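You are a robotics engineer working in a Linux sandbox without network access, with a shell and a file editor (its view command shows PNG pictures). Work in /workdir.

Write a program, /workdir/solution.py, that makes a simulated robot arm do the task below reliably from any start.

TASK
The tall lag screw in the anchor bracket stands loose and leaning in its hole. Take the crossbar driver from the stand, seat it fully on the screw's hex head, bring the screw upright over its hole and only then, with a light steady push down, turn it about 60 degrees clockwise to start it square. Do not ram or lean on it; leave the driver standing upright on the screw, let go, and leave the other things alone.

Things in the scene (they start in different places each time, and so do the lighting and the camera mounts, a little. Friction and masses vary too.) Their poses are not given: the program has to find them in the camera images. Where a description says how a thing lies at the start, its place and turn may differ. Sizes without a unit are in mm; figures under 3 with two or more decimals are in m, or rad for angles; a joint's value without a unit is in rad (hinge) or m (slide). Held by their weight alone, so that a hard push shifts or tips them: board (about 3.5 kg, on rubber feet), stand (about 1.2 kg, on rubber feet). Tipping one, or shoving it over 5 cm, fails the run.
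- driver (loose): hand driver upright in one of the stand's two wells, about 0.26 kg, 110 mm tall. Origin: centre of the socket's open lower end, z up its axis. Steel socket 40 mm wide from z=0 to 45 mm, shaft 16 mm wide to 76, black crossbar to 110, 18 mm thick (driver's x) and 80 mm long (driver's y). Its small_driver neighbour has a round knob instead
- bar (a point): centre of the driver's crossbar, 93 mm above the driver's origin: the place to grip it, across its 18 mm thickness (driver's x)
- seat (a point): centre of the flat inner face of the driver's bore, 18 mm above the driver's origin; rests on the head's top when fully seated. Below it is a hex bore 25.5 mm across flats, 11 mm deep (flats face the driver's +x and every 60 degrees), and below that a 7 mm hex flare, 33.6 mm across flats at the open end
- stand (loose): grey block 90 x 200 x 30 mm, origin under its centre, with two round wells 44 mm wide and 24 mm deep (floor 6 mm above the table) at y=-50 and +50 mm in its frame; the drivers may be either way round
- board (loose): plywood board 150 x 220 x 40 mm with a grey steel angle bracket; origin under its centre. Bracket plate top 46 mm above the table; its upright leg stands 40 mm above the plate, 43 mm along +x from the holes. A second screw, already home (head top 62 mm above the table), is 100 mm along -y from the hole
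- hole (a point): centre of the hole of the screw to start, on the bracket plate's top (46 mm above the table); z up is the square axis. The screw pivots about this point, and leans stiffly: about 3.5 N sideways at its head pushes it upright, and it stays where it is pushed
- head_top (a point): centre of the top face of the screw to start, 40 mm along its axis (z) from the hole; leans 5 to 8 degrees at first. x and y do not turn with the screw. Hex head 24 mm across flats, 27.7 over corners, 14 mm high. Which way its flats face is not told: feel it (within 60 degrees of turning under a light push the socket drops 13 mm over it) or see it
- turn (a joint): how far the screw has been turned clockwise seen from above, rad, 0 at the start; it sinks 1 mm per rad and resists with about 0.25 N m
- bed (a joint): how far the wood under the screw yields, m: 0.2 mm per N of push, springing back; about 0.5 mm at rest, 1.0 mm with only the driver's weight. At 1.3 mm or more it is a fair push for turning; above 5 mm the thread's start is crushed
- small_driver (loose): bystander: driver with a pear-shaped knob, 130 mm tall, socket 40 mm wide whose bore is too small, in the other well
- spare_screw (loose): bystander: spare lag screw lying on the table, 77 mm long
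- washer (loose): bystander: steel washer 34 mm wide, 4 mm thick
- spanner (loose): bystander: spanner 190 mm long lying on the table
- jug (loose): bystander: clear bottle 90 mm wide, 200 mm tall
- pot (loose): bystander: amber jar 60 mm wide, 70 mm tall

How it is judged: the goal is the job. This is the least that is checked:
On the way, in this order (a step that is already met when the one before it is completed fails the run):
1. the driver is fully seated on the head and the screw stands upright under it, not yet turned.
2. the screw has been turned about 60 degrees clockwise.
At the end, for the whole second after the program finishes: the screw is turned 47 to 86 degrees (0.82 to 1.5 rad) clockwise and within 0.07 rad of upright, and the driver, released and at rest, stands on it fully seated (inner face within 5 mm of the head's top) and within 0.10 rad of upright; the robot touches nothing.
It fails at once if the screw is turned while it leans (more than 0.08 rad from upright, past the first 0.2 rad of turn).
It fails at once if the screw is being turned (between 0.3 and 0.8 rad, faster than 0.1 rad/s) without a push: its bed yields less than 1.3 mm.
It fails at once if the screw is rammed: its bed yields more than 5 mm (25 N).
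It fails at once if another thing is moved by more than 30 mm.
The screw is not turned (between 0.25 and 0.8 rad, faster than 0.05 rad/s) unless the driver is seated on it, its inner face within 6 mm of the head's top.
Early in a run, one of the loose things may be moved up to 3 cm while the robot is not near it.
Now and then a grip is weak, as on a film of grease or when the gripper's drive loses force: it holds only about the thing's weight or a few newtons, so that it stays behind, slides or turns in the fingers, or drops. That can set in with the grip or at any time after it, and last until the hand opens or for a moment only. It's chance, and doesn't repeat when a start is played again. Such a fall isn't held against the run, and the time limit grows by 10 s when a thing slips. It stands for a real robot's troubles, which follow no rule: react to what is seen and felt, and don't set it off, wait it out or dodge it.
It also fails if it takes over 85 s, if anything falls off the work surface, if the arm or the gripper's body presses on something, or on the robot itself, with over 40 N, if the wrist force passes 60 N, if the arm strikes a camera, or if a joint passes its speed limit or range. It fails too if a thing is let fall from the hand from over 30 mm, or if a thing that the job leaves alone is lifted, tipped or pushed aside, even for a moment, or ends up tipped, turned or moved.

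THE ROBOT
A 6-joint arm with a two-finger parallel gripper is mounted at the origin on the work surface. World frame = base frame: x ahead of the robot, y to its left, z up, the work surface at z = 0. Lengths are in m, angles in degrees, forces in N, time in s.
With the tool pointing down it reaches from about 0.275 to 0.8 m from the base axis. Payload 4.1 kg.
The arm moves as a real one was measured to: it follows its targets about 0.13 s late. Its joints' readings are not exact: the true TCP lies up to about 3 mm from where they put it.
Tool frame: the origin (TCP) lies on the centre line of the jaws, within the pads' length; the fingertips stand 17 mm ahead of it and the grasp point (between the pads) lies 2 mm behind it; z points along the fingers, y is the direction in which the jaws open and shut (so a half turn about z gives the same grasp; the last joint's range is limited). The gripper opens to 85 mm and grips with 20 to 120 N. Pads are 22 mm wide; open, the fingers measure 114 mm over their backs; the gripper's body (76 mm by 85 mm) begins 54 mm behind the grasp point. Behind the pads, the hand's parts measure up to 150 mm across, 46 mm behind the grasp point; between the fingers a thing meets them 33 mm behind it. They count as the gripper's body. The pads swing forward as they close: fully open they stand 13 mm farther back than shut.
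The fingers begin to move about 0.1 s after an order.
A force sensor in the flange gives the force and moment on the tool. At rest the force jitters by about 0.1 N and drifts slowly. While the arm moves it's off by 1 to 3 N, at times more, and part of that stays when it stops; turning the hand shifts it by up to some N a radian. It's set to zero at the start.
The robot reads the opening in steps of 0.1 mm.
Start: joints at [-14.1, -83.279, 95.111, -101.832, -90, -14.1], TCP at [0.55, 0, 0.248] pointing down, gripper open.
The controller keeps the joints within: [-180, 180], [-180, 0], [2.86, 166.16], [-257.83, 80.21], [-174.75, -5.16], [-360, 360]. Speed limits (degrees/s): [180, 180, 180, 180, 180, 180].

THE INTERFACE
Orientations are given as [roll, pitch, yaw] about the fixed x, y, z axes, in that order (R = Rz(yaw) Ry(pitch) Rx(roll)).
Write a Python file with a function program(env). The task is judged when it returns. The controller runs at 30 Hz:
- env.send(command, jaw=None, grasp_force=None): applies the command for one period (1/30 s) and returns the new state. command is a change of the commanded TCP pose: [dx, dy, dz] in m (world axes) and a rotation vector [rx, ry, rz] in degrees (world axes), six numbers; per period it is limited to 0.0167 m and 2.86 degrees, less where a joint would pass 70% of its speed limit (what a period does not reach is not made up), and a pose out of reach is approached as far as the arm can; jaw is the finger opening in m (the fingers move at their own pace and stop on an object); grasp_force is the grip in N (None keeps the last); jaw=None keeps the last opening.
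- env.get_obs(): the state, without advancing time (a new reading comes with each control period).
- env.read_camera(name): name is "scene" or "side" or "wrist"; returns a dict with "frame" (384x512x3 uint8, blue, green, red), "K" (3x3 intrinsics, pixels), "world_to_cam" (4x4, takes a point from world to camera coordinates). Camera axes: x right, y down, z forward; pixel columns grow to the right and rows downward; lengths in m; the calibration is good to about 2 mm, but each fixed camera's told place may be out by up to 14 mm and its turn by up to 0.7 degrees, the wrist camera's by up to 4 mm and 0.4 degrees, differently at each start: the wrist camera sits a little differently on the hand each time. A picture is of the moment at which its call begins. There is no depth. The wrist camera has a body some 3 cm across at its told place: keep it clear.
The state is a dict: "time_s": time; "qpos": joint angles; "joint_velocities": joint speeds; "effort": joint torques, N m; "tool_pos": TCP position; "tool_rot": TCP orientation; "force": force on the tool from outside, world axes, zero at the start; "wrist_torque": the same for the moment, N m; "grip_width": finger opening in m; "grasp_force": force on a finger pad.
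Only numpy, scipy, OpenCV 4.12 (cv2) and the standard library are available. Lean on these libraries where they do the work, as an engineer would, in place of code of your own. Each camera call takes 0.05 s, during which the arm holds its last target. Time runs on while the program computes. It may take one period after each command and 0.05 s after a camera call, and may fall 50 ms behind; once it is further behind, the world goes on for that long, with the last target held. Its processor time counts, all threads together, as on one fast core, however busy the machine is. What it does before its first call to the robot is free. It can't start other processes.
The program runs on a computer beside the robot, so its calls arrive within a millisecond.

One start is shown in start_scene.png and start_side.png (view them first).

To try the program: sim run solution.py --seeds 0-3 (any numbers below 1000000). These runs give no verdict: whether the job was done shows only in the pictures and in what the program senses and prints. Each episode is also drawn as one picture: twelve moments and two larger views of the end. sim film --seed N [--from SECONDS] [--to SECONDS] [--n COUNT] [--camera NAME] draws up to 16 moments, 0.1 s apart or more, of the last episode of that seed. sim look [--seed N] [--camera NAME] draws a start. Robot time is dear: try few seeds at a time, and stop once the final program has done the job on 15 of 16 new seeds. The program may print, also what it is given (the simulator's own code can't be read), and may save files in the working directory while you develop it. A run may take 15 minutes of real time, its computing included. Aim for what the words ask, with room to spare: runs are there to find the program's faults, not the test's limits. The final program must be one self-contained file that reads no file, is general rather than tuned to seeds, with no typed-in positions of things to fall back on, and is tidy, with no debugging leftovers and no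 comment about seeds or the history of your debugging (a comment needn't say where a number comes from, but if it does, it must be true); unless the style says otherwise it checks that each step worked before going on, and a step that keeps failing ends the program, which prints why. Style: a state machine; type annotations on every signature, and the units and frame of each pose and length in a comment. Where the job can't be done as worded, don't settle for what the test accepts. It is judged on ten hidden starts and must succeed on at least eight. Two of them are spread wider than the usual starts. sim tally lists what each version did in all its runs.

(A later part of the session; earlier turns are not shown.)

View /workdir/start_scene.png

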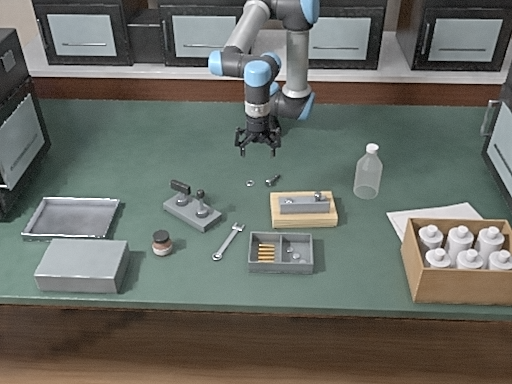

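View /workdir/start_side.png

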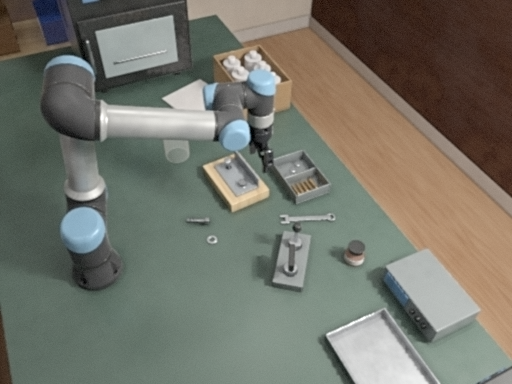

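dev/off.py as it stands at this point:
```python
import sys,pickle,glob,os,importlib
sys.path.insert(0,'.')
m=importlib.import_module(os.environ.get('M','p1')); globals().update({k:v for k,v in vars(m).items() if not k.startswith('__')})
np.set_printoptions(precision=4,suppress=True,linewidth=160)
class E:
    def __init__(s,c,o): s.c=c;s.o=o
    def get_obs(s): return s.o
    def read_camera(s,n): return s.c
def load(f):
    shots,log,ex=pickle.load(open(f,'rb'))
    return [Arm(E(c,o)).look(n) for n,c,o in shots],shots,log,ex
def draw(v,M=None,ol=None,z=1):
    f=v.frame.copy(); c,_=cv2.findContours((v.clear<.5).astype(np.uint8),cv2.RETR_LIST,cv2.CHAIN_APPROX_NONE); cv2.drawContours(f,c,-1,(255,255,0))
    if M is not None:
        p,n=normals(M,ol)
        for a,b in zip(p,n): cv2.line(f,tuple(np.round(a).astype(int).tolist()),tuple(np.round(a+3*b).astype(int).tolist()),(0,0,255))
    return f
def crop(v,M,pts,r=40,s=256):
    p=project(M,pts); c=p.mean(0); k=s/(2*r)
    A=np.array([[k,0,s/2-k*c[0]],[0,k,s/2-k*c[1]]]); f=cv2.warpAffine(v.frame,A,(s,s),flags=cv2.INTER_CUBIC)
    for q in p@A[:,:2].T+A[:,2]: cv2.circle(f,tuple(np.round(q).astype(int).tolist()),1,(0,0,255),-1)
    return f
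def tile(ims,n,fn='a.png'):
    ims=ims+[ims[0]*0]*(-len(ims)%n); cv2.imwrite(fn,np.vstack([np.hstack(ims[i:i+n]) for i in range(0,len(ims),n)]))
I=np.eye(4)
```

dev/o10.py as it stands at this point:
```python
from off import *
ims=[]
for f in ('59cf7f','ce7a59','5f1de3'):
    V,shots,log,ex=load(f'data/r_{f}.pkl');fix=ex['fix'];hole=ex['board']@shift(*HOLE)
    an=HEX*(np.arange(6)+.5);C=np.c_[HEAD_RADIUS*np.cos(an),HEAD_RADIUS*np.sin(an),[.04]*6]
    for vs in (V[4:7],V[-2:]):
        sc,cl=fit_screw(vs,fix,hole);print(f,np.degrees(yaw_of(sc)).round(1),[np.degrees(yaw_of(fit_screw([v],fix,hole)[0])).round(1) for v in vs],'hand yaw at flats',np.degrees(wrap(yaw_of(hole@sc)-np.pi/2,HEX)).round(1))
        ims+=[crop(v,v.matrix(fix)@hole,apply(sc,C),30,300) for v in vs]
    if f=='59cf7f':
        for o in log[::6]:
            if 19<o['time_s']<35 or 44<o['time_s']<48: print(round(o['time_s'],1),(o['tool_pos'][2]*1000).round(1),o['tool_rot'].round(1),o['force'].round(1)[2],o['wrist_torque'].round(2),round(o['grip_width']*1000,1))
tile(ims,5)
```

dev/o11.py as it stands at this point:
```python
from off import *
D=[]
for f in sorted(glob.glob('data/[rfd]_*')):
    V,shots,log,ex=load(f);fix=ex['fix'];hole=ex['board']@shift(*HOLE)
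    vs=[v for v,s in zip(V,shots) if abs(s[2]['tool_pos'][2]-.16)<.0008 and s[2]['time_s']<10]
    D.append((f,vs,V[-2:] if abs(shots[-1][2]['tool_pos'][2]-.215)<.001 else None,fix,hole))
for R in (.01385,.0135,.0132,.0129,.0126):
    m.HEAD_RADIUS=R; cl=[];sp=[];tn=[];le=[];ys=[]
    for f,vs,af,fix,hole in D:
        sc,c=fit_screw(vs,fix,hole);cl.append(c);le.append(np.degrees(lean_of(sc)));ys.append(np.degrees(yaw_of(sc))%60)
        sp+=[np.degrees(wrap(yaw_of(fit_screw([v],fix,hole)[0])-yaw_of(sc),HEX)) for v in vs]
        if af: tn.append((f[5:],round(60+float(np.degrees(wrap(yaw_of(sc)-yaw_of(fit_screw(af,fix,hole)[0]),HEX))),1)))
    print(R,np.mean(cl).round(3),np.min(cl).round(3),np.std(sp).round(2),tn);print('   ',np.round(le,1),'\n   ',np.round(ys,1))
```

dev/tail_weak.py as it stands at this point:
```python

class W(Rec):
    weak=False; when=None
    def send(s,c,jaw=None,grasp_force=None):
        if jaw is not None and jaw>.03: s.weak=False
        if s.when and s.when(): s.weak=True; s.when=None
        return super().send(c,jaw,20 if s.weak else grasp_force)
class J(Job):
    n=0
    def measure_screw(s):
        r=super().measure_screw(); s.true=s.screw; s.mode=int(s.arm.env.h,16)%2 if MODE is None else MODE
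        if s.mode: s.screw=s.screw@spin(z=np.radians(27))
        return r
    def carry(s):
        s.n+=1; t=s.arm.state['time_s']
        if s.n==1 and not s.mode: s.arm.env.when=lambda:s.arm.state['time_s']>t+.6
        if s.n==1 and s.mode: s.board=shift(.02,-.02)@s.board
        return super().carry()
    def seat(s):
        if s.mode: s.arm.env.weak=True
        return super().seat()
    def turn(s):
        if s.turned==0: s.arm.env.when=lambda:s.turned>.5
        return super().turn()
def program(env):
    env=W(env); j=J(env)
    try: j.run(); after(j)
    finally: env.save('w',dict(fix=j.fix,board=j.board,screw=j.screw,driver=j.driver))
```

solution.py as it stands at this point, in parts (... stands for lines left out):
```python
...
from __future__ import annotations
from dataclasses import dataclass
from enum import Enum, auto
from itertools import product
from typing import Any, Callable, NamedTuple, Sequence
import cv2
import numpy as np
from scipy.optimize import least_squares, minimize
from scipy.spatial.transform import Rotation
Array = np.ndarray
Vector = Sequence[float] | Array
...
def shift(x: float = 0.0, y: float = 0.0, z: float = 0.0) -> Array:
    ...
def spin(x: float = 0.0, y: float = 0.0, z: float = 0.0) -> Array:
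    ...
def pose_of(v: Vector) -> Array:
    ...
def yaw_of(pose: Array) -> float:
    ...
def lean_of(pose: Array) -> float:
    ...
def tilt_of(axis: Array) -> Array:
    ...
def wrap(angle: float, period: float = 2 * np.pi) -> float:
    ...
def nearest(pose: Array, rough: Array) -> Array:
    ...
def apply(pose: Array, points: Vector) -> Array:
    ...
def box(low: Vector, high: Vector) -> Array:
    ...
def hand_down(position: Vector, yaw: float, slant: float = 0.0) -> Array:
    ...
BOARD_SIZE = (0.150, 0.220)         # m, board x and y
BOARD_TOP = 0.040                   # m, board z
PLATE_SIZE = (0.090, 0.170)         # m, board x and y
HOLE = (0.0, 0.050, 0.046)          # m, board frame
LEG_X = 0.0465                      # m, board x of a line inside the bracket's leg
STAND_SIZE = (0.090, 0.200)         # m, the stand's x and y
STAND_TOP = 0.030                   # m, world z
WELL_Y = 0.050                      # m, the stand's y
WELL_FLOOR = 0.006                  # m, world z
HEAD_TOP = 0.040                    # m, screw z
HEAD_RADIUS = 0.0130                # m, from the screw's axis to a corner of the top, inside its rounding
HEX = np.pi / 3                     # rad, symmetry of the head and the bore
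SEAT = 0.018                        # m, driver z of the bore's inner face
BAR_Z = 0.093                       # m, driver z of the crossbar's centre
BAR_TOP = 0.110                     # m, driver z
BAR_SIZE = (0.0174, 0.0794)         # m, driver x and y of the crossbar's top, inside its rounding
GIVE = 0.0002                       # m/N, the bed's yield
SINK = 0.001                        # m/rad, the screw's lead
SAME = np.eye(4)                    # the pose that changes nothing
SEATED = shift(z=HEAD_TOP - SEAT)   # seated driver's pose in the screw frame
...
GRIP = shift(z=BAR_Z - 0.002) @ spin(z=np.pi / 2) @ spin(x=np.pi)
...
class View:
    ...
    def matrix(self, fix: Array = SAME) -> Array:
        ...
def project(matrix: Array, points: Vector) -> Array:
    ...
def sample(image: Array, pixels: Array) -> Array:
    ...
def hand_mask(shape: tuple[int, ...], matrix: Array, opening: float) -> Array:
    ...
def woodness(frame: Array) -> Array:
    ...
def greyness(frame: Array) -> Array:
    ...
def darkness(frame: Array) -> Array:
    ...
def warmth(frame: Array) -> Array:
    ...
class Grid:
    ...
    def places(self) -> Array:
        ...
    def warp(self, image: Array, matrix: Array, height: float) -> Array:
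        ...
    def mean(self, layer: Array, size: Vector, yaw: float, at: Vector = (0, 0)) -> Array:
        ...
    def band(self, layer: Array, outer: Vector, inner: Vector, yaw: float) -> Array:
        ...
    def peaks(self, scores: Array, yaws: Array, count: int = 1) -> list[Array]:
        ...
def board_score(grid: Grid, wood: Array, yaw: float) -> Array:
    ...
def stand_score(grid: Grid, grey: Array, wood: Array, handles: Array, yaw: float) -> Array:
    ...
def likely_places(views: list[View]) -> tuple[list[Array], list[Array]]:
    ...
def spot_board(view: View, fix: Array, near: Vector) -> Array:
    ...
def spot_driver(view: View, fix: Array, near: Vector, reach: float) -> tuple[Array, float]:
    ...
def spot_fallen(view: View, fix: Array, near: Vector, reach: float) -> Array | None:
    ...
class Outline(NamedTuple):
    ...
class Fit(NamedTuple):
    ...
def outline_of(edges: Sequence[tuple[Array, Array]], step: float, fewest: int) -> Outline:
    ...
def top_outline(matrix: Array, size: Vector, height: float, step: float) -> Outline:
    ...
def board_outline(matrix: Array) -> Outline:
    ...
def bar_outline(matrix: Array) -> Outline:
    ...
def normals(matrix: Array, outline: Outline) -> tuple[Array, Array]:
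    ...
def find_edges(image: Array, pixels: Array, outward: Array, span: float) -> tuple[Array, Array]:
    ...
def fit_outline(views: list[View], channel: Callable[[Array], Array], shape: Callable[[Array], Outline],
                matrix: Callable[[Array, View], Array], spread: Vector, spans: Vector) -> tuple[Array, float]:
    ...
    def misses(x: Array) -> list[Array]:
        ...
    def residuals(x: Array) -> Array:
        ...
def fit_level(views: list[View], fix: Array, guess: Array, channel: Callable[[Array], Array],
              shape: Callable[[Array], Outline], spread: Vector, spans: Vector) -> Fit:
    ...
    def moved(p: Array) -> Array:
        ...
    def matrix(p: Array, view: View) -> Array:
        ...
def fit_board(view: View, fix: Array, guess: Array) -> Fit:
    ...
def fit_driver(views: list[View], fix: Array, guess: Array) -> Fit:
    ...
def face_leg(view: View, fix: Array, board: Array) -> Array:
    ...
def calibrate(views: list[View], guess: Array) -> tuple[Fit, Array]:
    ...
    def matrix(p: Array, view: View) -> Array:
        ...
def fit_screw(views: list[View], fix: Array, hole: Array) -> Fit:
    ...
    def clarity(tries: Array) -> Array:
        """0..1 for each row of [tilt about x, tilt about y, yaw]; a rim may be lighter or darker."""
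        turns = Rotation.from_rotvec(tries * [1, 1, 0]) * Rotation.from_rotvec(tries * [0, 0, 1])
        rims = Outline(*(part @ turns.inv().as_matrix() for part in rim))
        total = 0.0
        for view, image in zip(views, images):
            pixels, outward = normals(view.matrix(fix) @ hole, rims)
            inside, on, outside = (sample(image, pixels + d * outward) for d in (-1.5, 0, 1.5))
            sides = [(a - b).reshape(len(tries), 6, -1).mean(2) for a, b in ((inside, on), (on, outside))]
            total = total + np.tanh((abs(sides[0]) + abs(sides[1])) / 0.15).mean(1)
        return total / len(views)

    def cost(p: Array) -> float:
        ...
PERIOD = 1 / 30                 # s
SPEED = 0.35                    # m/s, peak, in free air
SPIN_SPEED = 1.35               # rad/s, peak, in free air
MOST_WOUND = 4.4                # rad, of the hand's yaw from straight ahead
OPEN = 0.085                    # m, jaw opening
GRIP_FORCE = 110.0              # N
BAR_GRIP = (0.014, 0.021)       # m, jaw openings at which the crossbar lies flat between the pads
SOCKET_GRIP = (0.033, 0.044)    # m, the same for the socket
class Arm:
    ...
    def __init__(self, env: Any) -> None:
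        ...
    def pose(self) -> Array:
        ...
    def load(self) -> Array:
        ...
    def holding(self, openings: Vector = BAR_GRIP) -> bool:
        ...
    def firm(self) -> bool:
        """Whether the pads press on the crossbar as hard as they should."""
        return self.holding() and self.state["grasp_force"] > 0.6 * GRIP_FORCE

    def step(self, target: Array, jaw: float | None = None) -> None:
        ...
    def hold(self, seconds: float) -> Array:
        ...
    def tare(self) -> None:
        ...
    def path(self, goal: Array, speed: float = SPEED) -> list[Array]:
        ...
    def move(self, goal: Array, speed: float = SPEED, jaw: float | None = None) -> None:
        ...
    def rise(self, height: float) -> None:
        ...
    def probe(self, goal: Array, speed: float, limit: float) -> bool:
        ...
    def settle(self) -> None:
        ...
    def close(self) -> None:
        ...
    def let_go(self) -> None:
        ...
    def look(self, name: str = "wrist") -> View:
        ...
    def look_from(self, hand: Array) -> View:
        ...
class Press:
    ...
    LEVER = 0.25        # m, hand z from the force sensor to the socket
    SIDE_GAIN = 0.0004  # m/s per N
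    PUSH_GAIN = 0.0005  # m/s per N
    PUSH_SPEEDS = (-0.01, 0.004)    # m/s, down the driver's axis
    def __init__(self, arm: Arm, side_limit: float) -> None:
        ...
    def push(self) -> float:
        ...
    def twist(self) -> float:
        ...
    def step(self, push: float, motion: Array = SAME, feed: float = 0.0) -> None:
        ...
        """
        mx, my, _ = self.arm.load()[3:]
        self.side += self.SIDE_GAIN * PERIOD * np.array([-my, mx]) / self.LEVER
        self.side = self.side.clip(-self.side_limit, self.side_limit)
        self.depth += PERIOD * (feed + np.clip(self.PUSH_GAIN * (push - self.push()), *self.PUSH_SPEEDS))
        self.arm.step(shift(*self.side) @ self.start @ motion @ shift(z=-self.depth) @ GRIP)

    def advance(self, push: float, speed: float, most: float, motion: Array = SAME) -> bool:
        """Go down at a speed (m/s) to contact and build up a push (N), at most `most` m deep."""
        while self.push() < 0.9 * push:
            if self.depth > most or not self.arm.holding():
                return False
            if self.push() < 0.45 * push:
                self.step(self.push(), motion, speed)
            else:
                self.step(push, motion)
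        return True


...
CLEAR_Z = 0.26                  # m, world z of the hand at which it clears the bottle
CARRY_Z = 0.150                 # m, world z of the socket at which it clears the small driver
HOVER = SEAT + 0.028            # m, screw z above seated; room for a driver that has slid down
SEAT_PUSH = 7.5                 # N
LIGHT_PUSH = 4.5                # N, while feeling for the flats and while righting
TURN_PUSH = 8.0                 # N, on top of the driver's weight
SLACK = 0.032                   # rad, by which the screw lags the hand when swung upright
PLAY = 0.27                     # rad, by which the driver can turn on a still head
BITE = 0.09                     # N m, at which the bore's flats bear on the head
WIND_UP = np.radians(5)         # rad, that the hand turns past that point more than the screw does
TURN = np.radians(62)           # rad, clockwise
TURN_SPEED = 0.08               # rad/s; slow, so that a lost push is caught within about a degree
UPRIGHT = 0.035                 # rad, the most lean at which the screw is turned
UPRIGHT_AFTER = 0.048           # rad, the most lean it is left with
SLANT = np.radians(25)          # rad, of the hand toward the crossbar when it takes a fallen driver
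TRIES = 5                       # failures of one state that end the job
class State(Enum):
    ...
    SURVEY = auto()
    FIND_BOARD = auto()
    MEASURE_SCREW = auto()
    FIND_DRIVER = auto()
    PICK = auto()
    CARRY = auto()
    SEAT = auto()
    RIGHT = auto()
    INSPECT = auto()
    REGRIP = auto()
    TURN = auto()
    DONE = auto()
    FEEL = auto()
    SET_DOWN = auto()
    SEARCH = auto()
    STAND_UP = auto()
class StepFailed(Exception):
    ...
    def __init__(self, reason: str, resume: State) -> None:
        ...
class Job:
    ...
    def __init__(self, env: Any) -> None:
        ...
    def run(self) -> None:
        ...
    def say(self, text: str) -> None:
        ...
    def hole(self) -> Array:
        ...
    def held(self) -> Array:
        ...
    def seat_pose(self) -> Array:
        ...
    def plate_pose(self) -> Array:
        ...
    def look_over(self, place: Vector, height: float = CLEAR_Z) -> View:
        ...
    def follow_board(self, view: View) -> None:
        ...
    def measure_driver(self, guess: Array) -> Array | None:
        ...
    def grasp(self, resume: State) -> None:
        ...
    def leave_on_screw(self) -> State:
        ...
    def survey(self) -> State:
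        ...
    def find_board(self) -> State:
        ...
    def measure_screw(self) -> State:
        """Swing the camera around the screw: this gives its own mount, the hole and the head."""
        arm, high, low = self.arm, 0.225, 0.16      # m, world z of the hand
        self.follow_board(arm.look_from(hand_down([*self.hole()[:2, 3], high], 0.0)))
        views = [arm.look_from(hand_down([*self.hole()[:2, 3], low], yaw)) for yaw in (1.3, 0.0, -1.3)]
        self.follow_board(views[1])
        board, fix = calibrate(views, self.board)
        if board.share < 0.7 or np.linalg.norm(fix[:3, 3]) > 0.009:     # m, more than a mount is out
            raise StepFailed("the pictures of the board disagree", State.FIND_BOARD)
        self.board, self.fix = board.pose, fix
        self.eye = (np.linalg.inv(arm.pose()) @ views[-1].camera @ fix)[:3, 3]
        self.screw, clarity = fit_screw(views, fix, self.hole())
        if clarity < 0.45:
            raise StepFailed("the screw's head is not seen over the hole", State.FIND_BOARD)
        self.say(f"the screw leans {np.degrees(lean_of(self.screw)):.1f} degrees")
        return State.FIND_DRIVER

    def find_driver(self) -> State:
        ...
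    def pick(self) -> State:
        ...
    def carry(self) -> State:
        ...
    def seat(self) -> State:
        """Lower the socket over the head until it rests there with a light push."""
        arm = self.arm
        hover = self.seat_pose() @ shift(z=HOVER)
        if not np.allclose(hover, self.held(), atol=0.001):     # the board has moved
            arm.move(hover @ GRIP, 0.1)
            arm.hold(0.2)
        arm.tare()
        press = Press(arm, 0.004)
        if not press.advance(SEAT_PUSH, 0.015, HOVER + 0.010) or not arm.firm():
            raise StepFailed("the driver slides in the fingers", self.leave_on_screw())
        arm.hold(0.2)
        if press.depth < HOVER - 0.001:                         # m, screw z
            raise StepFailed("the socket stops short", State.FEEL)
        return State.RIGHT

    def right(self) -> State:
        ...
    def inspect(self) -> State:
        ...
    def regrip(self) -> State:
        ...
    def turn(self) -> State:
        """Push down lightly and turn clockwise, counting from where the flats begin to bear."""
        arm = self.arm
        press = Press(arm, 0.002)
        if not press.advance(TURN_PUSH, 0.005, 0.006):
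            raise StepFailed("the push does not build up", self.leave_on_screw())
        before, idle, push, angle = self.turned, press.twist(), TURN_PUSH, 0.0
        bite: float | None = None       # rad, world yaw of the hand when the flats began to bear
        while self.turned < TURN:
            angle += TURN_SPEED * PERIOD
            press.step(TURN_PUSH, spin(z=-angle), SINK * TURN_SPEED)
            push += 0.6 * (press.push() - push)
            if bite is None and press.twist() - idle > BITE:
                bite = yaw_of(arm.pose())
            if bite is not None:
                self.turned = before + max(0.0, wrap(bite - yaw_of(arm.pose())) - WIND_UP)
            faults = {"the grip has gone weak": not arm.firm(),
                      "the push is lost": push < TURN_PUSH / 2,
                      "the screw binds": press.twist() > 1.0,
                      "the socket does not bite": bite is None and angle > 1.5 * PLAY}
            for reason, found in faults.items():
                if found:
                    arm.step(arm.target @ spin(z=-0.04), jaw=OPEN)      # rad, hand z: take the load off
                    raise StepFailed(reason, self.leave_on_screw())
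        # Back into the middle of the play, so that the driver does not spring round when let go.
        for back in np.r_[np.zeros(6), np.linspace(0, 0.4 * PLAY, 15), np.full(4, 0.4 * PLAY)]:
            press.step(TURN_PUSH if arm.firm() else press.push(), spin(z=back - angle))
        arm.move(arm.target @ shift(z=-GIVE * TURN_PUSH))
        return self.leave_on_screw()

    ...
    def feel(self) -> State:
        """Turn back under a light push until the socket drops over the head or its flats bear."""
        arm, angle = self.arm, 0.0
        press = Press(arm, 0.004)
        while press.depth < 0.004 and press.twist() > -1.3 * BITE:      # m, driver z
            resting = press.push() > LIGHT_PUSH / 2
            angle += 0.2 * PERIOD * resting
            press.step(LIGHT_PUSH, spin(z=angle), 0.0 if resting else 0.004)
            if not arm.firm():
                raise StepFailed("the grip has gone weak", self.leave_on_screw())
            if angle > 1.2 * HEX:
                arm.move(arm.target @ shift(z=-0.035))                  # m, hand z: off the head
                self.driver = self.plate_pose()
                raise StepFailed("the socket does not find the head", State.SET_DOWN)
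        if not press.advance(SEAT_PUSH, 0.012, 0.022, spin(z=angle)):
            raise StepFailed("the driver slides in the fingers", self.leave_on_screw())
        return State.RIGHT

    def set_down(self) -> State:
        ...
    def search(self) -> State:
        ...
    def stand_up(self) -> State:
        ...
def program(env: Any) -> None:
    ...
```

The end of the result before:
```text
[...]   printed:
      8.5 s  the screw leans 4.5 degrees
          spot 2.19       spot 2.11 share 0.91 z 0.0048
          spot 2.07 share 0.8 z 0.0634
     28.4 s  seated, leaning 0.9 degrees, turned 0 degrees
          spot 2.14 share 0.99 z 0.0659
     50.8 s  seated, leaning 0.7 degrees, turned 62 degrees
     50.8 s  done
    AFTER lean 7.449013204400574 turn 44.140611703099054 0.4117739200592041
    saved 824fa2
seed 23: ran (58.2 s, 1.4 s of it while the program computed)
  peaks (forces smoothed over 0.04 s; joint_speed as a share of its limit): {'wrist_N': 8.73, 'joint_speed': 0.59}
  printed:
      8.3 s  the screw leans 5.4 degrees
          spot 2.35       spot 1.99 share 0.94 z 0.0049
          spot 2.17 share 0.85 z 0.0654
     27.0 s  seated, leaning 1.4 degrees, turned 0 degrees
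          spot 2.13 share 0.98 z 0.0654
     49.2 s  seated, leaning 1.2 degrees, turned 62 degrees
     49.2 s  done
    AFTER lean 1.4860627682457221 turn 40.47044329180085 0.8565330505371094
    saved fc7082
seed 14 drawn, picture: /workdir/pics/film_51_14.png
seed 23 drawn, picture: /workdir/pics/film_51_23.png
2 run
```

```bash
cd /workdir; cat > dev/o10.py <<'E'
from off import *
ims=[]
for f in ('r_824fa2','r_fc7082','w_19fea8'):
    V,shots,log,ex=load(f'data/{f}.pkl');fix=ex['fix'];hole=ex['board']@shift(*HOLE)
    an=HEX*(np.arange(6)+.5);C=np.c_[HEAD_RADIUS*np.cos(an),HEAD_RADIUS*np.sin(an),[.04]*6]
    for vs in (V[4:7],V[-3:]):
        sc,cl=fit_screw(vs,fix,hole);print(f,np.degrees(yaw_of(sc)).round(1),cl,[float(np.degrees(yaw_of(fit_screw([v],fix,hole)[0])).round(1)) for v in vs],'hand yaw at flats',np.degrees(wrap(yaw_of(hole@sc)-np.pi/2,HEX)).round(1))
        for v in vs:
            g=Grid((0,0),.025,.05/280); im=g.warp(v.frame,v.matrix(fix)@hole,.04)
            for q in apply(sc,C): cv2.circle(im,tuple(((q[:2]+.025)/g.cell).astype(int).tolist()),2,(0,0,255),-1)
            ims.append(im[::-1])
    if f=='r_fc7082':
        for o in log[::12]:
            if 21<o['time_s']<34 or 43<o['time_s']<54: print(round(o['time_s'],1),(o['tool_pos'][2]*1000).round(1),o['tool_rot'].round(1),o['force'].round(1)[2],o['wrist_torque'].round(2),round(o['grip_width']*1000,1))
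print([round(o['grasp_force']) for o in log[::15]])
tile(ims,6)
E
M=solution python3 dev/o10.py
```

View /workdir/a.png

```text
r_824fa2 44.2 0.6976334452629089 [45.0, 43.6, 46.7] hand yaw at flats 25.6
r_824fa2 0.1 0.4117739200592041 [10.8, 12.3, 10.9] hand yaw at flats -18.5
r_fc7082 9.1 0.8323686718940735 [12.4, 12.5, 7.7] hand yaw at flats -25.3
r_fc7082 28.6 0.8565330505371094 [12.8, -0.7, 9.5] hand yaw at flats -5.8
21.3 172.2 [174.6  -0.5  94.8] -2.4 [-0.04  0.24 -0.12] 16.9
21.7 166.3 [174.6  -0.5  94.8] -2.2 [-0.04  0.32 -0.1 ] 16.9
22.1 160.3 [174.6  -0.5  94.8] -2.3 [-0.05  0.3  -0.1 ] 16.9
22.5 155.0 [174.6  -0.5  94.8] 6.9 [-0.24  0.95 -0.15] 16.9
22.9 155.0 [174.7  -0.4  94.8] 6.0 [-0.29  0.99 -0.13] 16.9
23.3 155.9 [176.8  -0.3  94.7] 2.9 [-0.32  0.7  -0.11] 16.9
23.7 156.3 [-179.9    0.    94.7] 2.9 [-0.51  0.76 -0.09] 16.9
24.1 156.4 [-178.2    0.2   94.7] 2.7 [-0.65  0.77 -0.07] 16.9
24.5 156.6 [-179.1    0.1   94.7] 1.2 [-0.56  0.41 -0.07] 16.9
24.9 156.5 [180.   -0.   94.7] 0.4 [-0.02 -0.01 -0.12] 35.1
25.3 162.4 [-180.    -0.    94.7] -2.2 [-0.03 -0.06 -0.11] 85.0
25.7 214.6 [179.9  -0.   94.7] 0.9 [ 0.12 -0.04 -0.12] 85.0
26.1 223.5 [180.    0.   94.7] -0.2 [-0.14 -0.03 -0.1 ] 85.0
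26.5 223.8 [-180.     0.    94.7] 0.7 [-0.19 -0.03 -0.12] 85.0
26.9 223.8 [-180.    -0.    94.8] -0.3 [ 0.01 -0.04 -0.14] 85.0
27.6 203.4 [179.5  -0.9  95.3] -1.0 [-0.07 -0.04 -0.12] 58.6
28.0 193.8 [179.3  -1.2  95.5] 0.9 [-0.06 -0.   -0.11] 50.0
28.4 167.7 [179.3  -1.2  95.5] 0.3 [-0.05 -0.   -0.12] 50.0
28.8 156.5 [179.3  -1.2  95.5] -0.0 [-0.05 -0.01 -0.11] 50.0
29.2 156.4 [179.3  -1.2  95.5] -0.1 [-0.06  0.1  -0.12] 17.2
29.6 155.7 [179.3  -1.2  95.5] 4.3 [-0.08  0.35 -0.11] 16.9
30.0 155.1 [179.3  -1.2  95.5] 6.8 [-0.08  0.36 -0.12] 16.9
30.4 155.0 [179.3  -1.2  95. ] 7.8 [-0.07  0.13 -0.12] 16.9
30.8 155.0 [179.3  -1.3  93.2] 8.4 [ 0.02  0.11 -0.09] 16.9
31.2 155.0 [179.3  -1.3  91.3] 7.8 [ 0.06  0.01 -0.03] 16.9
31.6 154.9 [179.4  -1.3  89.5] 7.7 [-0.01  0.03  0.1 ] 16.9
32.0 154.9 [179.4  -1.3  87.7] 8.3 [-0.04  0.02  0.17] 16.9
32.4 154.9 [179.4  -1.3  85.8] 8.5 [-0.06  0.    0.17] 16.9
32.8 154.9 [179.5  -1.3  84. ] 8.4 [-0.05 -0.03  0.19] 16.9
33.2 154.9 [179.5  -1.4  82.2] 7.4 [-0.05 -0.03  0.2 ] 16.9
33.6 154.8 [179.6  -1.4  80.3] 8.3 [-0.05  0.02  0.21] 16.9
34.0 154.8 [179.6  -1.4  78.5] 7.7 [-0.05 -0.02  0.21] 16.9
43.2 154.7 [-179.4   -1.3   36.3] 8.3 [-0.04  0.02  0.41] 16.9
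43.6 154.6 [-179.3   -1.3   34.5] 8.1 [-0.05  0.01  0.45] 16.9
44.0 154.7 [-179.3   -1.2   32.7] 8.5 [-0.05 -0.01  0.42] 16.9
44.4 154.7 [-179.2   -1.2   30.8] 7.9 [-0.07 -0.03  0.44] 16.9
44.8 154.6 [-179.2   -1.2   29. ] 7.3 [-0.07 -0.01  0.44] 16.9
45.2 154.6 [-179.2   -1.2   27.2] 8.4 [-0.05  0.01  0.46] 16.9
45.6 154.6 [-179.1   -1.1   25.3] 7.6 [-0.08 -0.03  0.46] 16.9
46.0 154.6 [-179.1   -1.1   23.7] 8.2 [-0.05 -0.    0.48] 16.9
46.4 154.6 [-179.1   -1.2   26. ] 8.4 [0.   0.02 0.11] 16.9
46.8 154.7 [-179.2   -1.2   29.7] 8.1 [ 0.01 -0.04  0.03] 16.9
47.2 155.6 [-179.2   -1.1   29.7] 0.5 [-0.03  0.03  0.01] 50.0
47.6 174.7 [-179.1   -1.1   29.7] -1.6 [-0.05 -0.    0.03] 85.0
48.0 216.4 [-179.3   -0.9   29.7] -1.5 [ 0.   -0.14 -0.02] 85.0
48.4 223.8 [180.   -0.   29.7] -0.0 [-0.02  0.02  0.  ] 85.0
48.8 224.1 [180.   -0.   29.7] -0.2 [-0.01  0.01  0.03] 85.0
49.2 223.7 [-180.     0.    29.7] 0.5 [ 0.02 -0.    0.03] 85.0
49.8 197.8 [-179.5   -1.    33.7] -0.4 [-0.05  0.02  0.01] 50.0
50.2 189.1 [-179.6   -1.1   34. ] 1.4 [-0.04  0.02 -0.01] 50.0
50.6 161.8 [-179.5   -1.1   34. ] -0.5 [-0.01  0.02  0.01] 50.0
51.0 156.4 [-179.5   -1.1   34. ] 0.5 [-0.03  0.01 -0.  ] 50.0
51.4 156.4 [-179.5   -1.1   34. ] 1.0 [-0.01  0.11  0.02] 16.9
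51.8 158.0 [-179.5   -1.1   34. ] -2.5 [-0.04  0.02  0.03] 16.9
52.2 165.8 [-179.5   -1.1   34. ] -2.0 [-0.05  0.01  0.03] 16.9
52.6 177.2 [-179.5   -1.1   34. ] -3.1 [-0.08  0.01  0.01] 16.9
53.0 188.2 [-179.5   -1.1   34. ] -2.9 [-0.07  0.02 -0.01] 16.9
53.4 195.0 [-179.5   -1.1   34. ] -2.8 [-0.07  0.02  0.01] 16.9
53.8 223.8 [-179.5   -1.1   34. ] -2.6 [-0.06  0.02  0.01] 16.9
w_19fea8 48.5 0.8398911952972412 [49.7, 48.1, 44.6] hand yaw at flats 20.5
w_19fea8 47.9 0.8086424469947815 [49.1, 45.2, 46.2] hand yaw at flats 20.0
[0, 0, 0, 0, 0, 0, 0, 0, 0, 0, 0, 0, 0, 0, 0, 0, 0, 0, 0, 0, 0, 0, 0, 0, 0, 0, 0, 0, 107, 107, 107, 107, 107, 107, 107, 107, 107, 107, 107, 107, 107, 107, 108, 108, 108, 108, 0, 0, 0, 0, 0, 0, 0, 0, 0, 107, 108, 108, 108, 108, 108, 108, 108, 108, 108, 108, 108, 108, 108, 108, 108, 108, 108, 108, 108, 108, 108, 108, 108, 108, 108, 108, 108, 108, 108, 108, 108, 108, 108, 108, 108, 108, 108, 0, 0, 0, 0, 0, 0, 0, 0, 107, 107, 107, 107, 107, 107, 107, 107, 107, 107, 107]
```

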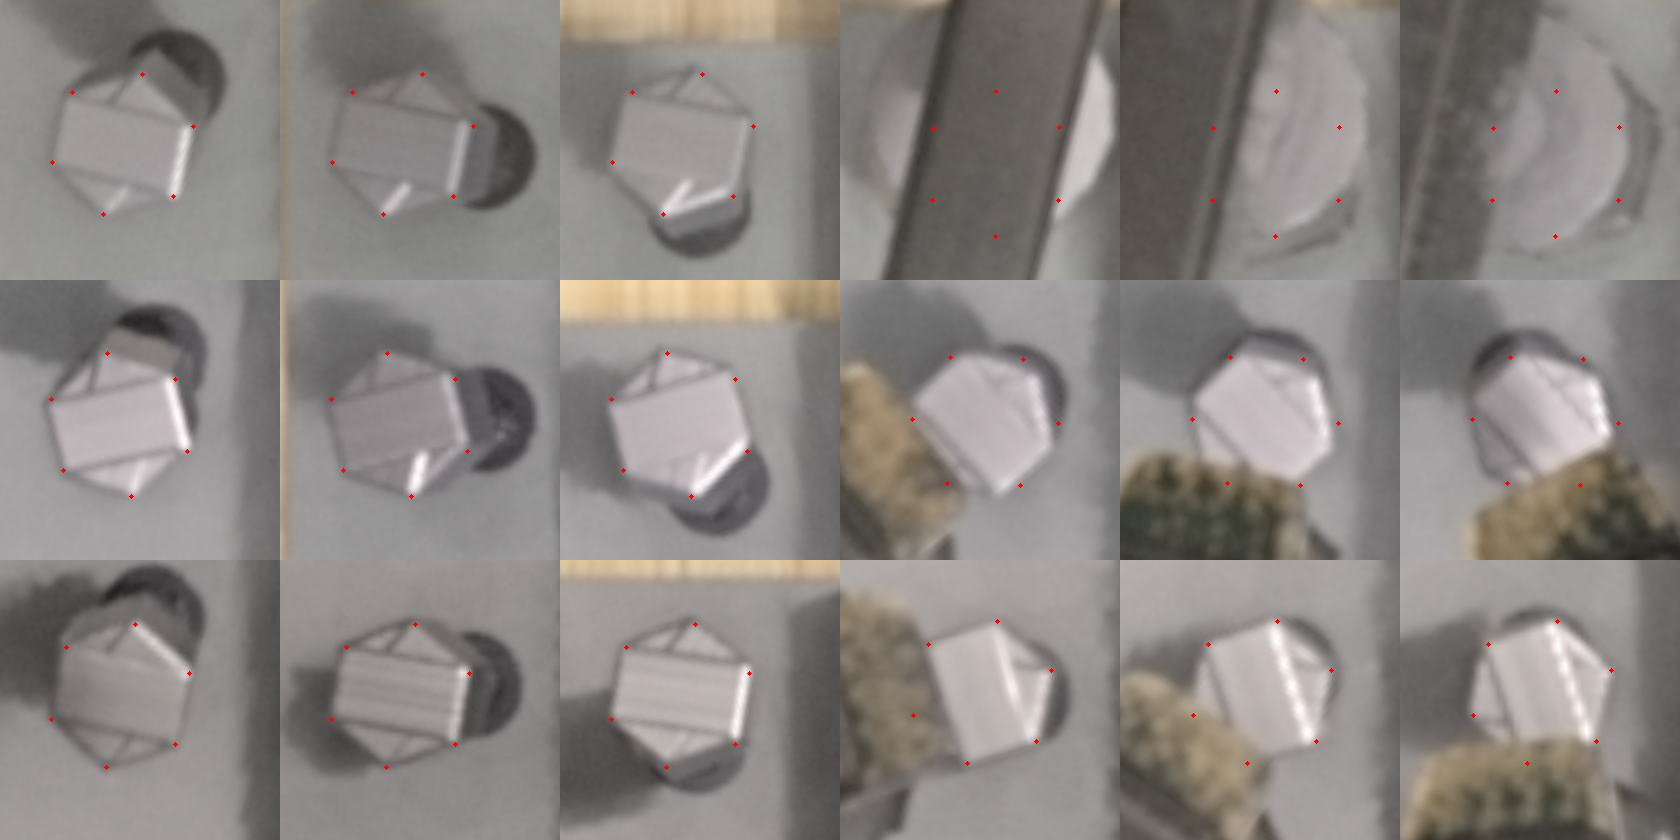

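```bash
cd /workdir; cat > dev/o12.py <<'E'
from off import *
V,shots,log,ex=load(f'data/r_824fa2.pkl')
for o in log[::4]:
    if 52.5<o['time_s']<55.5: print(round(o['time_s'],1),(o['tool_pos'][2]*1000).round(1),o['force'].round(1)[2],round(o['grip_width']*1000,1),round(o['grasp_force']))
E
M=solution python3 dev/o12.py
python3 - <<'E'
s=open('solution.py').read()
a="""            sides = [(a - b).reshape(len(tries), 6, -1).mean(2) for a, b in ((inside, on), (on, outside))]
            total = total + np.tanh((abs(sides[0]) + abs(sides[1])) / 0.15).mean(1)
"""
assert a in s
for nm,b in dict(va="""            halves = sum(abs((a - b).reshape(len(tries), 6, 2, -1).mean(3)) for a, b in ((inside, on), (on, outside)))
            total = total + np.tanh(halves.min(2) / 0.15).mean(1)
""",vb="""            halves = sum(abs((a - b).reshape(len(tries), 6, 2, -1).mean(3)) for a, b in ((inside, on), (on, outside)))
            total = total + np.tanh(halves.min(2) / 0.25).mean(1)
""",vc="""            halves = [(a - b).reshape(len(tries), 6, 2, -1).mean(3) for a, b in ((inside, on), (on, outside))]
            steady = sum(abs(h.mean(2)) - abs(np.diff(h)[..., 0]) / 2 for h in halves)
            total = total + np.tanh(steady / 0.2).mean(1)
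""").items(): open(nm+'.py','w').write(s.replace(a,b))
E
sed -i 's/(.01385,.0135,.0132,.0129,.0126)/(.0130,.0133)/; s/V\[-2:\] if/V[-2:] if f[-10:-4]!="824fa2" and/; s/\[rfd\]/[rfdw]/' dev/o11.py; for v in solution va vb vc; do echo $v; M=$v python3 dev/o11.py; done
```

```text
52.6 156.9 -0.0 50.0 0
52.7 156.9 0.0 46.5 0
52.8 156.9 -0.1 26.8 0
53.0 157.0 0.7 16.9 107
53.1 157.0 0.8 16.9 107
53.2 157.3 -1.2 17.9 13
53.4 158.3 -1.2 17.9 12
53.5 160.1 -1.3 17.9 11
53.6 162.6 -2.2 17.9 10
53.8 165.6 -1.9 17.8 11
53.9 169.1 -1.8 17.8 12
54.0 172.9 -1.0 17.8 12
54.2 176.8 -1.6 17.8 12
54.3 180.8 -1.7 17.6 12
54.4 184.6 -1.6 17.6 12
54.6 188.0 -1.9 17.5 12
54.7 191.1 -3.1 17.3 12
54.8 193.5 -1.6 16.9 12
55.0 195.4 -1.0 0.6 0
55.1 196.5 -0.6 0.0 0
55.2 199.1 -3.0 0.0 0
55.4 217.6 -1.9 0.0 0
solution
0.013 0.847 0.698 3.02 [('f_40fc96.pkl', 53.9), ('r_59cf7f.pkl', 51.8), ('r_5f1de3.pkl', 54.9), ('r_ce7a59.pkl', 52.9), ('r_fc7082.pkl', 62.4), ('w_19fea8.pkl', 61.5), ('w_2bc619.pkl', 69.4)]
    [5.6 6.3 6.  8.3 7.2 6.9 6.9 6.3 5.9 5.9 5.2 6.6 4.5 5.8 5.8 6.  7.2 5.4 5.  5.9] 
    [ 8.6 59.3 43.5 41.  22.2 39.1 11.3 41.8 31.3 26.1 21.7 33.3 44.2  0.3 54.   6.8 42.6  9.1 48.5 22.2]
0.0133 0.852 0.698 4.02 [('f_40fc96.pkl', 51.9), ('r_59cf7f.pkl', 53.8), ('r_5f1de3.pkl', 53.6), ('r_ce7a59.pkl', 52.3), ('r_fc7082.pkl', 42.1), ('w_19fea8.pkl', 61.8), ('w_2bc619.pkl', 70.0)]
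    [5.6 6.  6.1 7.1 7.3 6.8 6.8 7.3 5.7 5.4 5.7 6.5 4.5 5.6 5.8 6.  7.  5.8 5.6 5.9] 
    [12.7 59.5 43.8 37.9 21.5 40.7 12.5 41.8 29.8 26.  24.2 32.6 47.3  0.  56.9  6.8 42.2 11.3 49.2 22.4]
va
0.013 0.817 0.634 3.25 [('f_40fc96.pkl', 53.5), ('r_59cf7f.pkl', 53.3), ('r_5f1de3.pkl', 60.0), ('r_ce7a59.pkl', 53.9), ('r_fc7082.pkl', 57.9), ('w_19fea8.pkl', 67.1), ('w_2bc619.pkl', 62.6)]
    [5.6 5.7 6.3 7.5 7.3 6.9 6.9 7.3 5.6 5.7 5.1 6.7 4.4 5.8 5.8 5.9 7.3 5.8 5.1 5.8] 
    [ 8.  59.5 46.9 41.5 22.9 38.2  9.8 41.3 31.3 26.2 22.  35.4 46.4  0.2 56.4  9.1 47.2  8.  48.6 23. ]
0.0133 0.825 0.64 4.09 [('f_40fc96.pkl', 51.6), ('r_59cf7f.pkl', 57.1), ('r_5f1de3.pkl', 60.8), ('r_ce7a59.pkl', 55.1), ('r_fc7082.pkl', 59.2), ('w_19fea8.pkl', 63.8), ('w_2bc619.pkl', 64.9)]
    [5.6 5.8 6.4 8.  7.4 7.1 6.8 7.4 6.3 5.6 5.1 6.9 4.5 5.6 5.9 6.  7.1 5.5 4.9 5.7] 
    [ 7.5  3.3 46.3 38.7 24.7 35.2  9.1 41.4 31.4 26.6 23.1 35.5 42.7 59.6 58.4  9.3 41.4  7.4 48.5 24.9]
vb
0.013 0.658 0.468 3.2 [('f_40fc96.pkl', 55.4), ('r_59cf7f.pkl', 53.4), ('r_5f1de3.pkl', 59.3), ('r_ce7a59.pkl', 57.1), ('r_fc7082.pkl', 68.4), ('w_19fea8.pkl', 65.8), ('w_2bc619.pkl', 62.7)]
    [5.6 5.2 6.3 8.1 7.4 6.9 6.9 7.2 5.5 5.6 5.2 6.7 4.3 5.9 6.  6.2 7.3 5.2 4.9 5.9] 
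    [ 8.4  0.5 46.2 40.8 24.3 39.5 11.2 41.2 33.2 26.6 21.9 35.2 47.6  1.5 56.6  8.8 46.8 15.4 48.4 23.1]
0.0133 0.668 0.477 3.25 [('f_40fc96.pkl', 55.8), ('r_59cf7f.pkl', 57.1), ('r_5f1de3.pkl', 59.6), ('r_ce7a59.pkl', 58.1), ('r_fc7082.pkl', 67.8), ('w_19fea8.pkl', 63.1), ('w_2bc619.pkl', 63.8)]
    [5.8 5.6 6.5 7.7 7.3 7.  6.9 7.4 6.5 5.5 5.5 6.7 4.3 5.6 6.  6.1 7.1 5.2 4.9 5.8] 
    [ 8.4  0.9 46.5 39.3 24.3 37.7  9.6 40.9 34.6 27.1 23.8 34.4 48.1  1.1 56.5  9.3 46.5 15.8 48.3 24.9]
vc
0.013 0.719 0.53 2.5 [('f_40fc96.pkl', 54.7), ('r_59cf7f.pkl', 53.4), ('r_5f1de3.pkl', 56.7), ('r_ce7a59.pkl', 55.3), ('r_fc7082.pkl', 60.8), ('w_19fea8.pkl', 63.7), ('w_2bc619.pkl', 62.6)]
    [5.6 5.8 6.1 8.  7.3 6.9 7.  6.4 5.7 5.6 5.2 6.8 4.4 5.8 5.8 6.  7.3 5.3 5.1 5.8] 
    [ 8.1 59.6 47.4 41.4 24.5 39.7 14.  40.9 33.  26.6 22.4 34.9 47.5  2.4 56.2  8.6 45.  11.7 48.8 23.5]
0.0133 0.725 0.535 2.46 [('f_40fc96.pkl', 55.2), ('r_59cf7f.pkl', 55.0), ('r_5f1de3.pkl', 57.3), ('r_ce7a59.pkl', 56.6), ('r_fc7082.pkl', 59.6), ('w_19fea8.pkl', 61.6), ('w_2bc619.pkl', 66.8)]
    [5.7 6.  6.3 7.8 7.3 6.9 6.8 7.1 5.6 5.4 5.6 6.7 4.5 5.7 6.  6.  7.  5.6 5.1 5.9] 
    [ 8.6 59.4 47.5 41.1 24.3 40.  13.5 40.1 33.3 26.5 23.6 35.4 47.5  3.  56.1  8.8 46.  11.9 48.6 22.6]
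```

```bash
cd /workdir; cp vc.py solution.py; rm va.py vb.py vc.py; sed -i 's/HEAD_RADIUS = 0.0130 /HEAD_RADIUS = 0.0131 /; s/if clarity < 0.45:/if clarity < 0.35:/' solution.py
python3 - <<'E'
s=open('solution.py').read()
a='''        """0..1 for each row of [tilt about x, tilt about y, yaw]; a rim may be lighter or darker."""'''
assert a in s
s=s.replace(a,'''        """Up to 1 for each row of [tilt about x, tilt about y, yaw].

        An edge may be lighter or darker than its sides, but must be so alike in both its halves.
        """''')
open('solution.py','w').write(s)
E
sed -i 's/return super().send(c,jaw,20 if s.weak else grasp_force)/return super().send(c,0.0 if s.weak else jaw,20 if s.weak else grasp_force)/; s/j.run(); after(j)/j.run()/' dev/tail_weak.py
for k in 0 1; do (cat solution.py dev/rec.py dev/tail_check.py; echo "MODE=$k"; cat dev/tail_weak.py) > dev/run_weak$k.py; done
sim run dev/run_weak0.py --seeds 21; sim run dev/run_weak1.py --seeds 15
```

```text
seed 21: ran (68.33 s, 1.92 s of it while the program computed)
  peaks (forces smoothed over 0.04 s; joint_speed as a share of its limit): {'wrist_N': 8.5, 'joint_speed': 0.63}
  printed:
      8.2 s  the screw leans 5.0 degrees
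          spot 2.26       spot 2.11 share 0.97 z 0.0046
          spot 2.22 share 1.0 z 0.0656
     27.1 s  seated, leaning 1.8 degrees, turned 0 degrees
     43.6 s  TURN failed: the grip has gone weak
          spot 2.38 share 0.99 z 0.0652
     45.1 s  seated, leaning 2.0 degrees, turned 41 degrees
     45.1 s  INSPECT failed: the screw still leans
          spot 2.24 share 0.96 z 0.0654
     51.8 s  seated, leaning 1.0 degrees, turned 41 degrees
          spot 2.03 share 0.97 z 0.066
     66.8 s  seated, leaning 1.0 degrees, turned 62 degrees
     66.8 s  done
    saved 19fea8
seed 21 drawn, picture: /workdir/pics/film_52_21.png
1 run
seed 15: ran (71.53 s, 2.08 s of it while the program computed)
  peaks (forces smoothed over 0.04 s; joint_speed as a share of its limit): {'wrist_N': 8.54, 'joint_speed': 0.51}
  printed:
      8.2 s  the screw leans 6.7 degrees
          spot 2.27       spot 2.17 share 0.94 z 0.0056
     24.1 s  SEAT failed: the socket stops short
          spot 2.24 share 0.98 z 0.0657
     32.3 s  seated, leaning 1.6 degrees, turned 0 degrees
     38.3 s  TURN failed: the push does not build up
          spot 2.26 share 0.97 z 0.0661
     39.7 s  seated, leaning 1.6 degrees, turned 0 degrees
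     46.4 s  TURN failed: the push does not build up
          spot 2.27 share 0.98 z 0.0662
     47.8 s  seated, leaning 1.6 degrees, turned 0 degrees
          spot 2.14 share 0.99 z 0.0653
     70.0 s  seated, leaning 1.6 degrees, turned 62 degrees
     70.0 s  done
    saved 0363cb
seed 15 drawn, picture: /workdir/pics/film_53_15.png
1 run
```

```bash
cd /workdir; cat > dev/o12.py <<'E'
from off import *
def show(f,rs,k):
  V,shots,log,ex=load(f)
  for a,b in rs:
    for o in log[::k]:
      if a<o['time_s']<b: print(round(o['time_s'],2),(o['tool_pos'][2]*1000).round(1),o['force'].round(1)[2],o['wrist_torque'].round(2),round(o['grip_width']*1000,1),round(o['grasp_force']))
    print()
show('data/w_0363cb.pkl',[(33.6,37.6),(42,45.6),(49.4,51.6)],5)
show('data/w_19fea8.pkl',[(42.2,43)],1)
E
M=solution python3 dev/o12.py
```

```text
33.61 168.0 1.3 [ 0.08 -0.03 -0.02] 50.0 0
33.77 159.3 0.2 [ 0.05 -0.04 -0.01] 50.0 0
33.94 156.9 0.5 [ 0.08 -0.01 -0.03] 50.0 0
34.11 156.7 0.8 [ 0.08  0.   -0.02] 50.0 0
34.27 156.7 0.7 [ 0.07 -0.02 -0.03] 36.7 0
34.44 156.8 1.6 [ 0.05  0.05 -0.03] 16.9 107
34.61 156.7 2.2 [ 0.05  0.08 -0.03] 16.9 107
34.77 156.1 3.1 [ 0.02  0.07 -0.01] 17.6 40
34.94 155.5 4.6 [ 0.01  0.05 -0.02] 17.6 40
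35.11 155.1 4.6 [ 0.01  0.02 -0.  ] 17.6 40
35.27 154.7 4.7 [0.03 0.01 0.  ] 17.6 40
35.44 154.4 4.7 [ 0.02 -0.    0.  ] 17.6 40
35.61 154.1 5.0 [ 0.03 -0.    0.  ] 17.6 40
35.77 153.8 5.1 [ 0.04 -0.    0.  ] 17.6 40
35.94 153.5 5.3 [ 0.04 -0.01  0.01] 17.6 40
36.11 153.2 5.1 [ 0.05 -0.    0.01] 17.6 40
36.27 152.9 5.5 [ 0.06 -0.03  0.01] 17.6 40
36.44 152.7 5.0 [ 0.07 -0.03  0.01] 17.6 40
36.61 152.4 5.5 [ 0.07 -0.04 -0.  ] 17.6 40
36.77 152.1 5.4 [ 0.07 -0.05 -0.  ] 17.6 40
36.94 151.8 5.7 [ 0.06 -0.04  0.01] 17.6 40
37.11 151.6 5.7 [ 0.07 -0.02  0.01] 17.6 40
37.27 151.3 5.1 [ 0.05 -0.01 -0.  ] 17.6 40
37.44 151.1 4.9 [ 0.06 -0.03 -0.  ] 17.6 40

42.02 157.1 2.3 [ 0.04  0.08 -0.02] 16.9 107
42.19 156.5 4.3 [ 0.04  0.1  -0.01] 17.3 66
42.36 156.0 6.2 [-0.01  0.05  0.  ] 17.3 66
42.52 155.8 7.1 [-0.04  0.04  0.02] 17.3 66
42.69 155.6 7.8 [-0.03  0.02  0.02] 17.3 66
42.86 155.5 7.0 [0.   0.01 0.02] 17.3 66
43.02 155.2 6.5 [ 0.04 -0.    0.01] 17.3 66
43.19 155.0 6.2 [ 0.04  0.   -0.01] 17.3 66
43.36 154.8 6.7 [0.05 0.02 0.  ] 17.3 66
43.52 154.6 6.9 [ 0.06  0.   -0.02] 17.3 66
43.69 154.4 6.9 [0.06 0.   0.01] 17.3 66
43.86 154.2 6.9 [0.07 0.   0.  ] 17.3 66
44.02 154.0 5.9 [ 0.04  0.02 -0.01] 17.3 66
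44.19 153.7 6.0 [0.04 0.02 0.03] 17.3 66
44.36 153.5 6.5 [ 0.05  0.   -0.  ] 17.3 66
44.52 153.2 6.1 [ 0.06 -0.    0.01] 17.3 66
44.69 152.9 6.5 [ 0.07 -0.    0.01] 17.3 66
44.86 152.7 6.1 [0.07 0.   0.02] 17.3 66
45.02 152.4 6.4 [ 0.08  0.01 -0.02] 17.3 66
45.19 152.2 5.6 [ 0.07  0.02 -0.01] 17.3 66
45.36 151.9 5.8 [0.07 0.   0.01] 17.3 65
45.52 151.6 6.2 [ 0.07 -0.02 -0.01] 17.3 66

49.43 157.5 0.5 [ 0.06 -0.01 -0.01] 50.0 0
49.6 157.2 1.3 [ 0.06 -0.03 -0.01] 50.0 0
49.77 157.2 1.0 [ 0.07 -0.04 -0.01] 41.7 0
49.93 157.2 1.2 [ 0.18 -0.1  -0.  ] 17.2 65
50.1 157.2 2.3 [ 0.04  0.04 -0.03] 16.7 107
50.27 157.1 3.1 [ 0.04  0.09 -0.02] 16.7 107
50.43 156.5 5.4 [ 0.01  0.26 -0.04] 16.7 107
50.6 156.0 7.2 [-0.02  0.38 -0.02] 16.7 107
50.77 155.9 7.3 [ 0.01  0.35 -0.01] 16.7 108
50.93 155.8 7.5 [ 0.04  0.31 -0.03] 16.7 108
51.1 155.7 8.0 [ 0.07  0.23 -0.03] 16.7 108
51.27 155.6 8.6 [ 0.08  0.2  -0.03] 16.7 108
51.43 155.6 8.8 [ 0.08  0.15 -0.  ] 16.7 108

42.23 154.8 9.3 [0.05 0.05 0.35] 16.9 108
42.26 154.7 9.3 [0.06 0.05 0.35] 16.9 108
42.29 154.8 9.1 [0.06 0.03 0.35] 16.9 108
42.33 154.8 8.1 [0.06 0.03 0.35] 16.9 108
42.36 154.8 8.4 [0.06 0.02 0.37] 16.9 108
42.39 154.8 8.5 [0.05 0.03 0.36] 16.9 108
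42.42 154.8 8.8 [0.05 0.03 0.36] 16.9 108
42.46 154.8 9.1 [0.05 0.03 0.37] 16.9 108
42.49 154.8 8.7 [0.06 0.03 0.36] 16.9 108
42.52 154.8 8.6 [0.07 0.03 0.37] 16.9 108
42.56 154.8 8.6 [0.06 0.01 0.39] 16.9 108
42.59 154.8 8.4 [0.07 0.01 0.37] 16.9 108
42.62 154.7 3.5 [-0.05 -0.05  0.38] 17.0 87
42.66 154.5 2.0 [-0.07 -0.13  0.36] 17.5 54
42.69 154.4 2.9 [-0.09 -0.12  0.36] 17.5 47
42.73 154.3 3.5 [-0.09 -0.09  0.34] 17.5 45
42.76 154.3 3.2 [-0.11 -0.09  0.27] 17.5 45
42.79 154.2 -0.0 [ 0.03  0.02 -0.03] 21.0 0
42.83 154.0 -0.0 [ 0.03  0.04 -0.03] 25.9 0
42.86 154.0 0.2 [ 0.03  0.03 -0.01] 30.8 0
42.89 153.9 0.2 [ 0.04  0.04 -0.02] 35.8 0
42.92 153.9 0.2 [ 0.03  0.02 -0.03] 40.7 0
42.96 153.9 -0.1 [ 0.03  0.03 -0.02] 45.7 0
42.99 153.9 0.0 [ 0.03  0.02 -0.02] 50.6 0
```

```bash
cd /workdir; python3 - <<'E'
s=open('solution.py').read()
def rep(a,b):
    global s
    assert s.count(a)==1,a
    s=s.replace(a,b)
rep("> 0.6 * GRIP_FORCE","> 0.85 * GRIP_FORCE")
rep('''    def advance(self, push: float, speed: float, most: float, motion: Array = SAME) -> bool:
        """Go down at a speed (m/s) to contact and build up a push (N), at most `most` m deep."""
''','''    def advance(self, push: float, speed: float, most: float, gripped: Callable[[], bool],
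                motion: Array = SAME) -> bool:
        """Go down at a speed (m/s) to contact and build up a push (N); false if that does not work.

        It gives up at a depth of `most` (m, driver z), or when the driver is no longer gripped.
        """
''')
rep("if self.depth > most or not self.arm.holding():","if self.depth > most or not gripped():")
rep("press.advance(SEAT_PUSH, 0.015, HOVER + 0.010)","press.advance(SEAT_PUSH, 0.015, HOVER + 0.010, arm.holding)")
rep("press.advance(TURN_PUSH, 0.005, 0.006)","press.advance(TURN_PUSH, 0.005, 0.006, arm.firm)")
rep("press.advance(SEAT_PUSH, 0.012, 0.022, spin","press.advance(SEAT_PUSH, 0.012, 0.022, arm.holding, spin")
open('solution.py','w').write(s)
s=open('dev/tail_weak.py').read()
rep("return super().send(c,0.0 if s.weak else jaw,20 if s.weak else grasp_force)","o=dict(super().send(c,jaw,grasp_force))\n        if s.weak: o['grasp_force']=40.\n        return o")
rep("if s.turned==0: s.arm.env.when=lambda:s.turned>.5","pass")
open('dev/tail_weak.py','w').write(s)
E
for k in 0 1; do (cat solution.py dev/rec.py dev/tail_check.py; echo "MODE=$k"; cat dev/tail_weak.py) > dev/run_weak$k.py; done
sim run dev/run_weak0.py --seeds 24; sim run dev/run_weak1.py --seeds 25
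```

```text
seed 24: ran (65.68 s, 2.04 s of it while the program computed)
  peaks (forces smoothed over 0.04 s; joint_speed as a share of its limit): {'wrist_N': 11.03, 'joint_speed': 0.66}
  printed:
      8.5 s  the screw leans 6.6 degrees
          spot 2.32       spot 2.21 share 0.74 z 0.0081
     18.5 s  CARRY failed: the grip has gone weak
          spot 2.32       spot 2.27 share 0.96 z 0.0441
          spot 2.49 share 0.98 z 0.0655
     41.0 s  seated, leaning 1.0 degrees, turned 0 degrees
          spot 2.06 share 1.0 z 0.0637
     64.2 s  seated, leaning 1.5 degrees, turned 62 degrees
     64.2 s  done
    saved e2707b
seed 24 drawn, picture: /workdir/pics/film_54_24.png
1 run
seed 25: stopped at 85.00 s: out of time (85.0 s, 8.6 s of it while the program computed)
  peaks (forces smoothed over 0.04 s; joint_speed as a share of its limit): {'wrist_N': 10.7, 'joint_speed': 0.52}
  printed:
      7.9 s  the screw leans 5.7 degrees
          spot 2.42       spot 2.22 share 0.99 z 0.0043
     24.8 s  SEAT failed: the driver slides in the fingers
          spot 1.59 share 0.0 z 0.0767
     26.2 s  INSPECT failed: the driver is not seen on the screw
          spot 1.33       spot 1.78       spot 1.67       spot 1.63       spot 1.81       spot 1.67 share 0.37 z -0.0233
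     34.6 s  FIND_DRIVER failed: no driver stands here
          spot 1.35       spot 1.6       spot 1.53       spot 1.54       spot 1.66       spot 1.69 share 0.24 z 0.0033
     43.4 s  FIND_DRIVER failed: no driver stands here
          spot 1.44       spot 2.1       spot 2.24 share 0.97 z -0.0028
     83.5 s  SEAT failed: the driver slides in the fingers
    saved 2930ff
seed 25 drawn, picture: /workdir/pics/film_55_25.png
1 run
```

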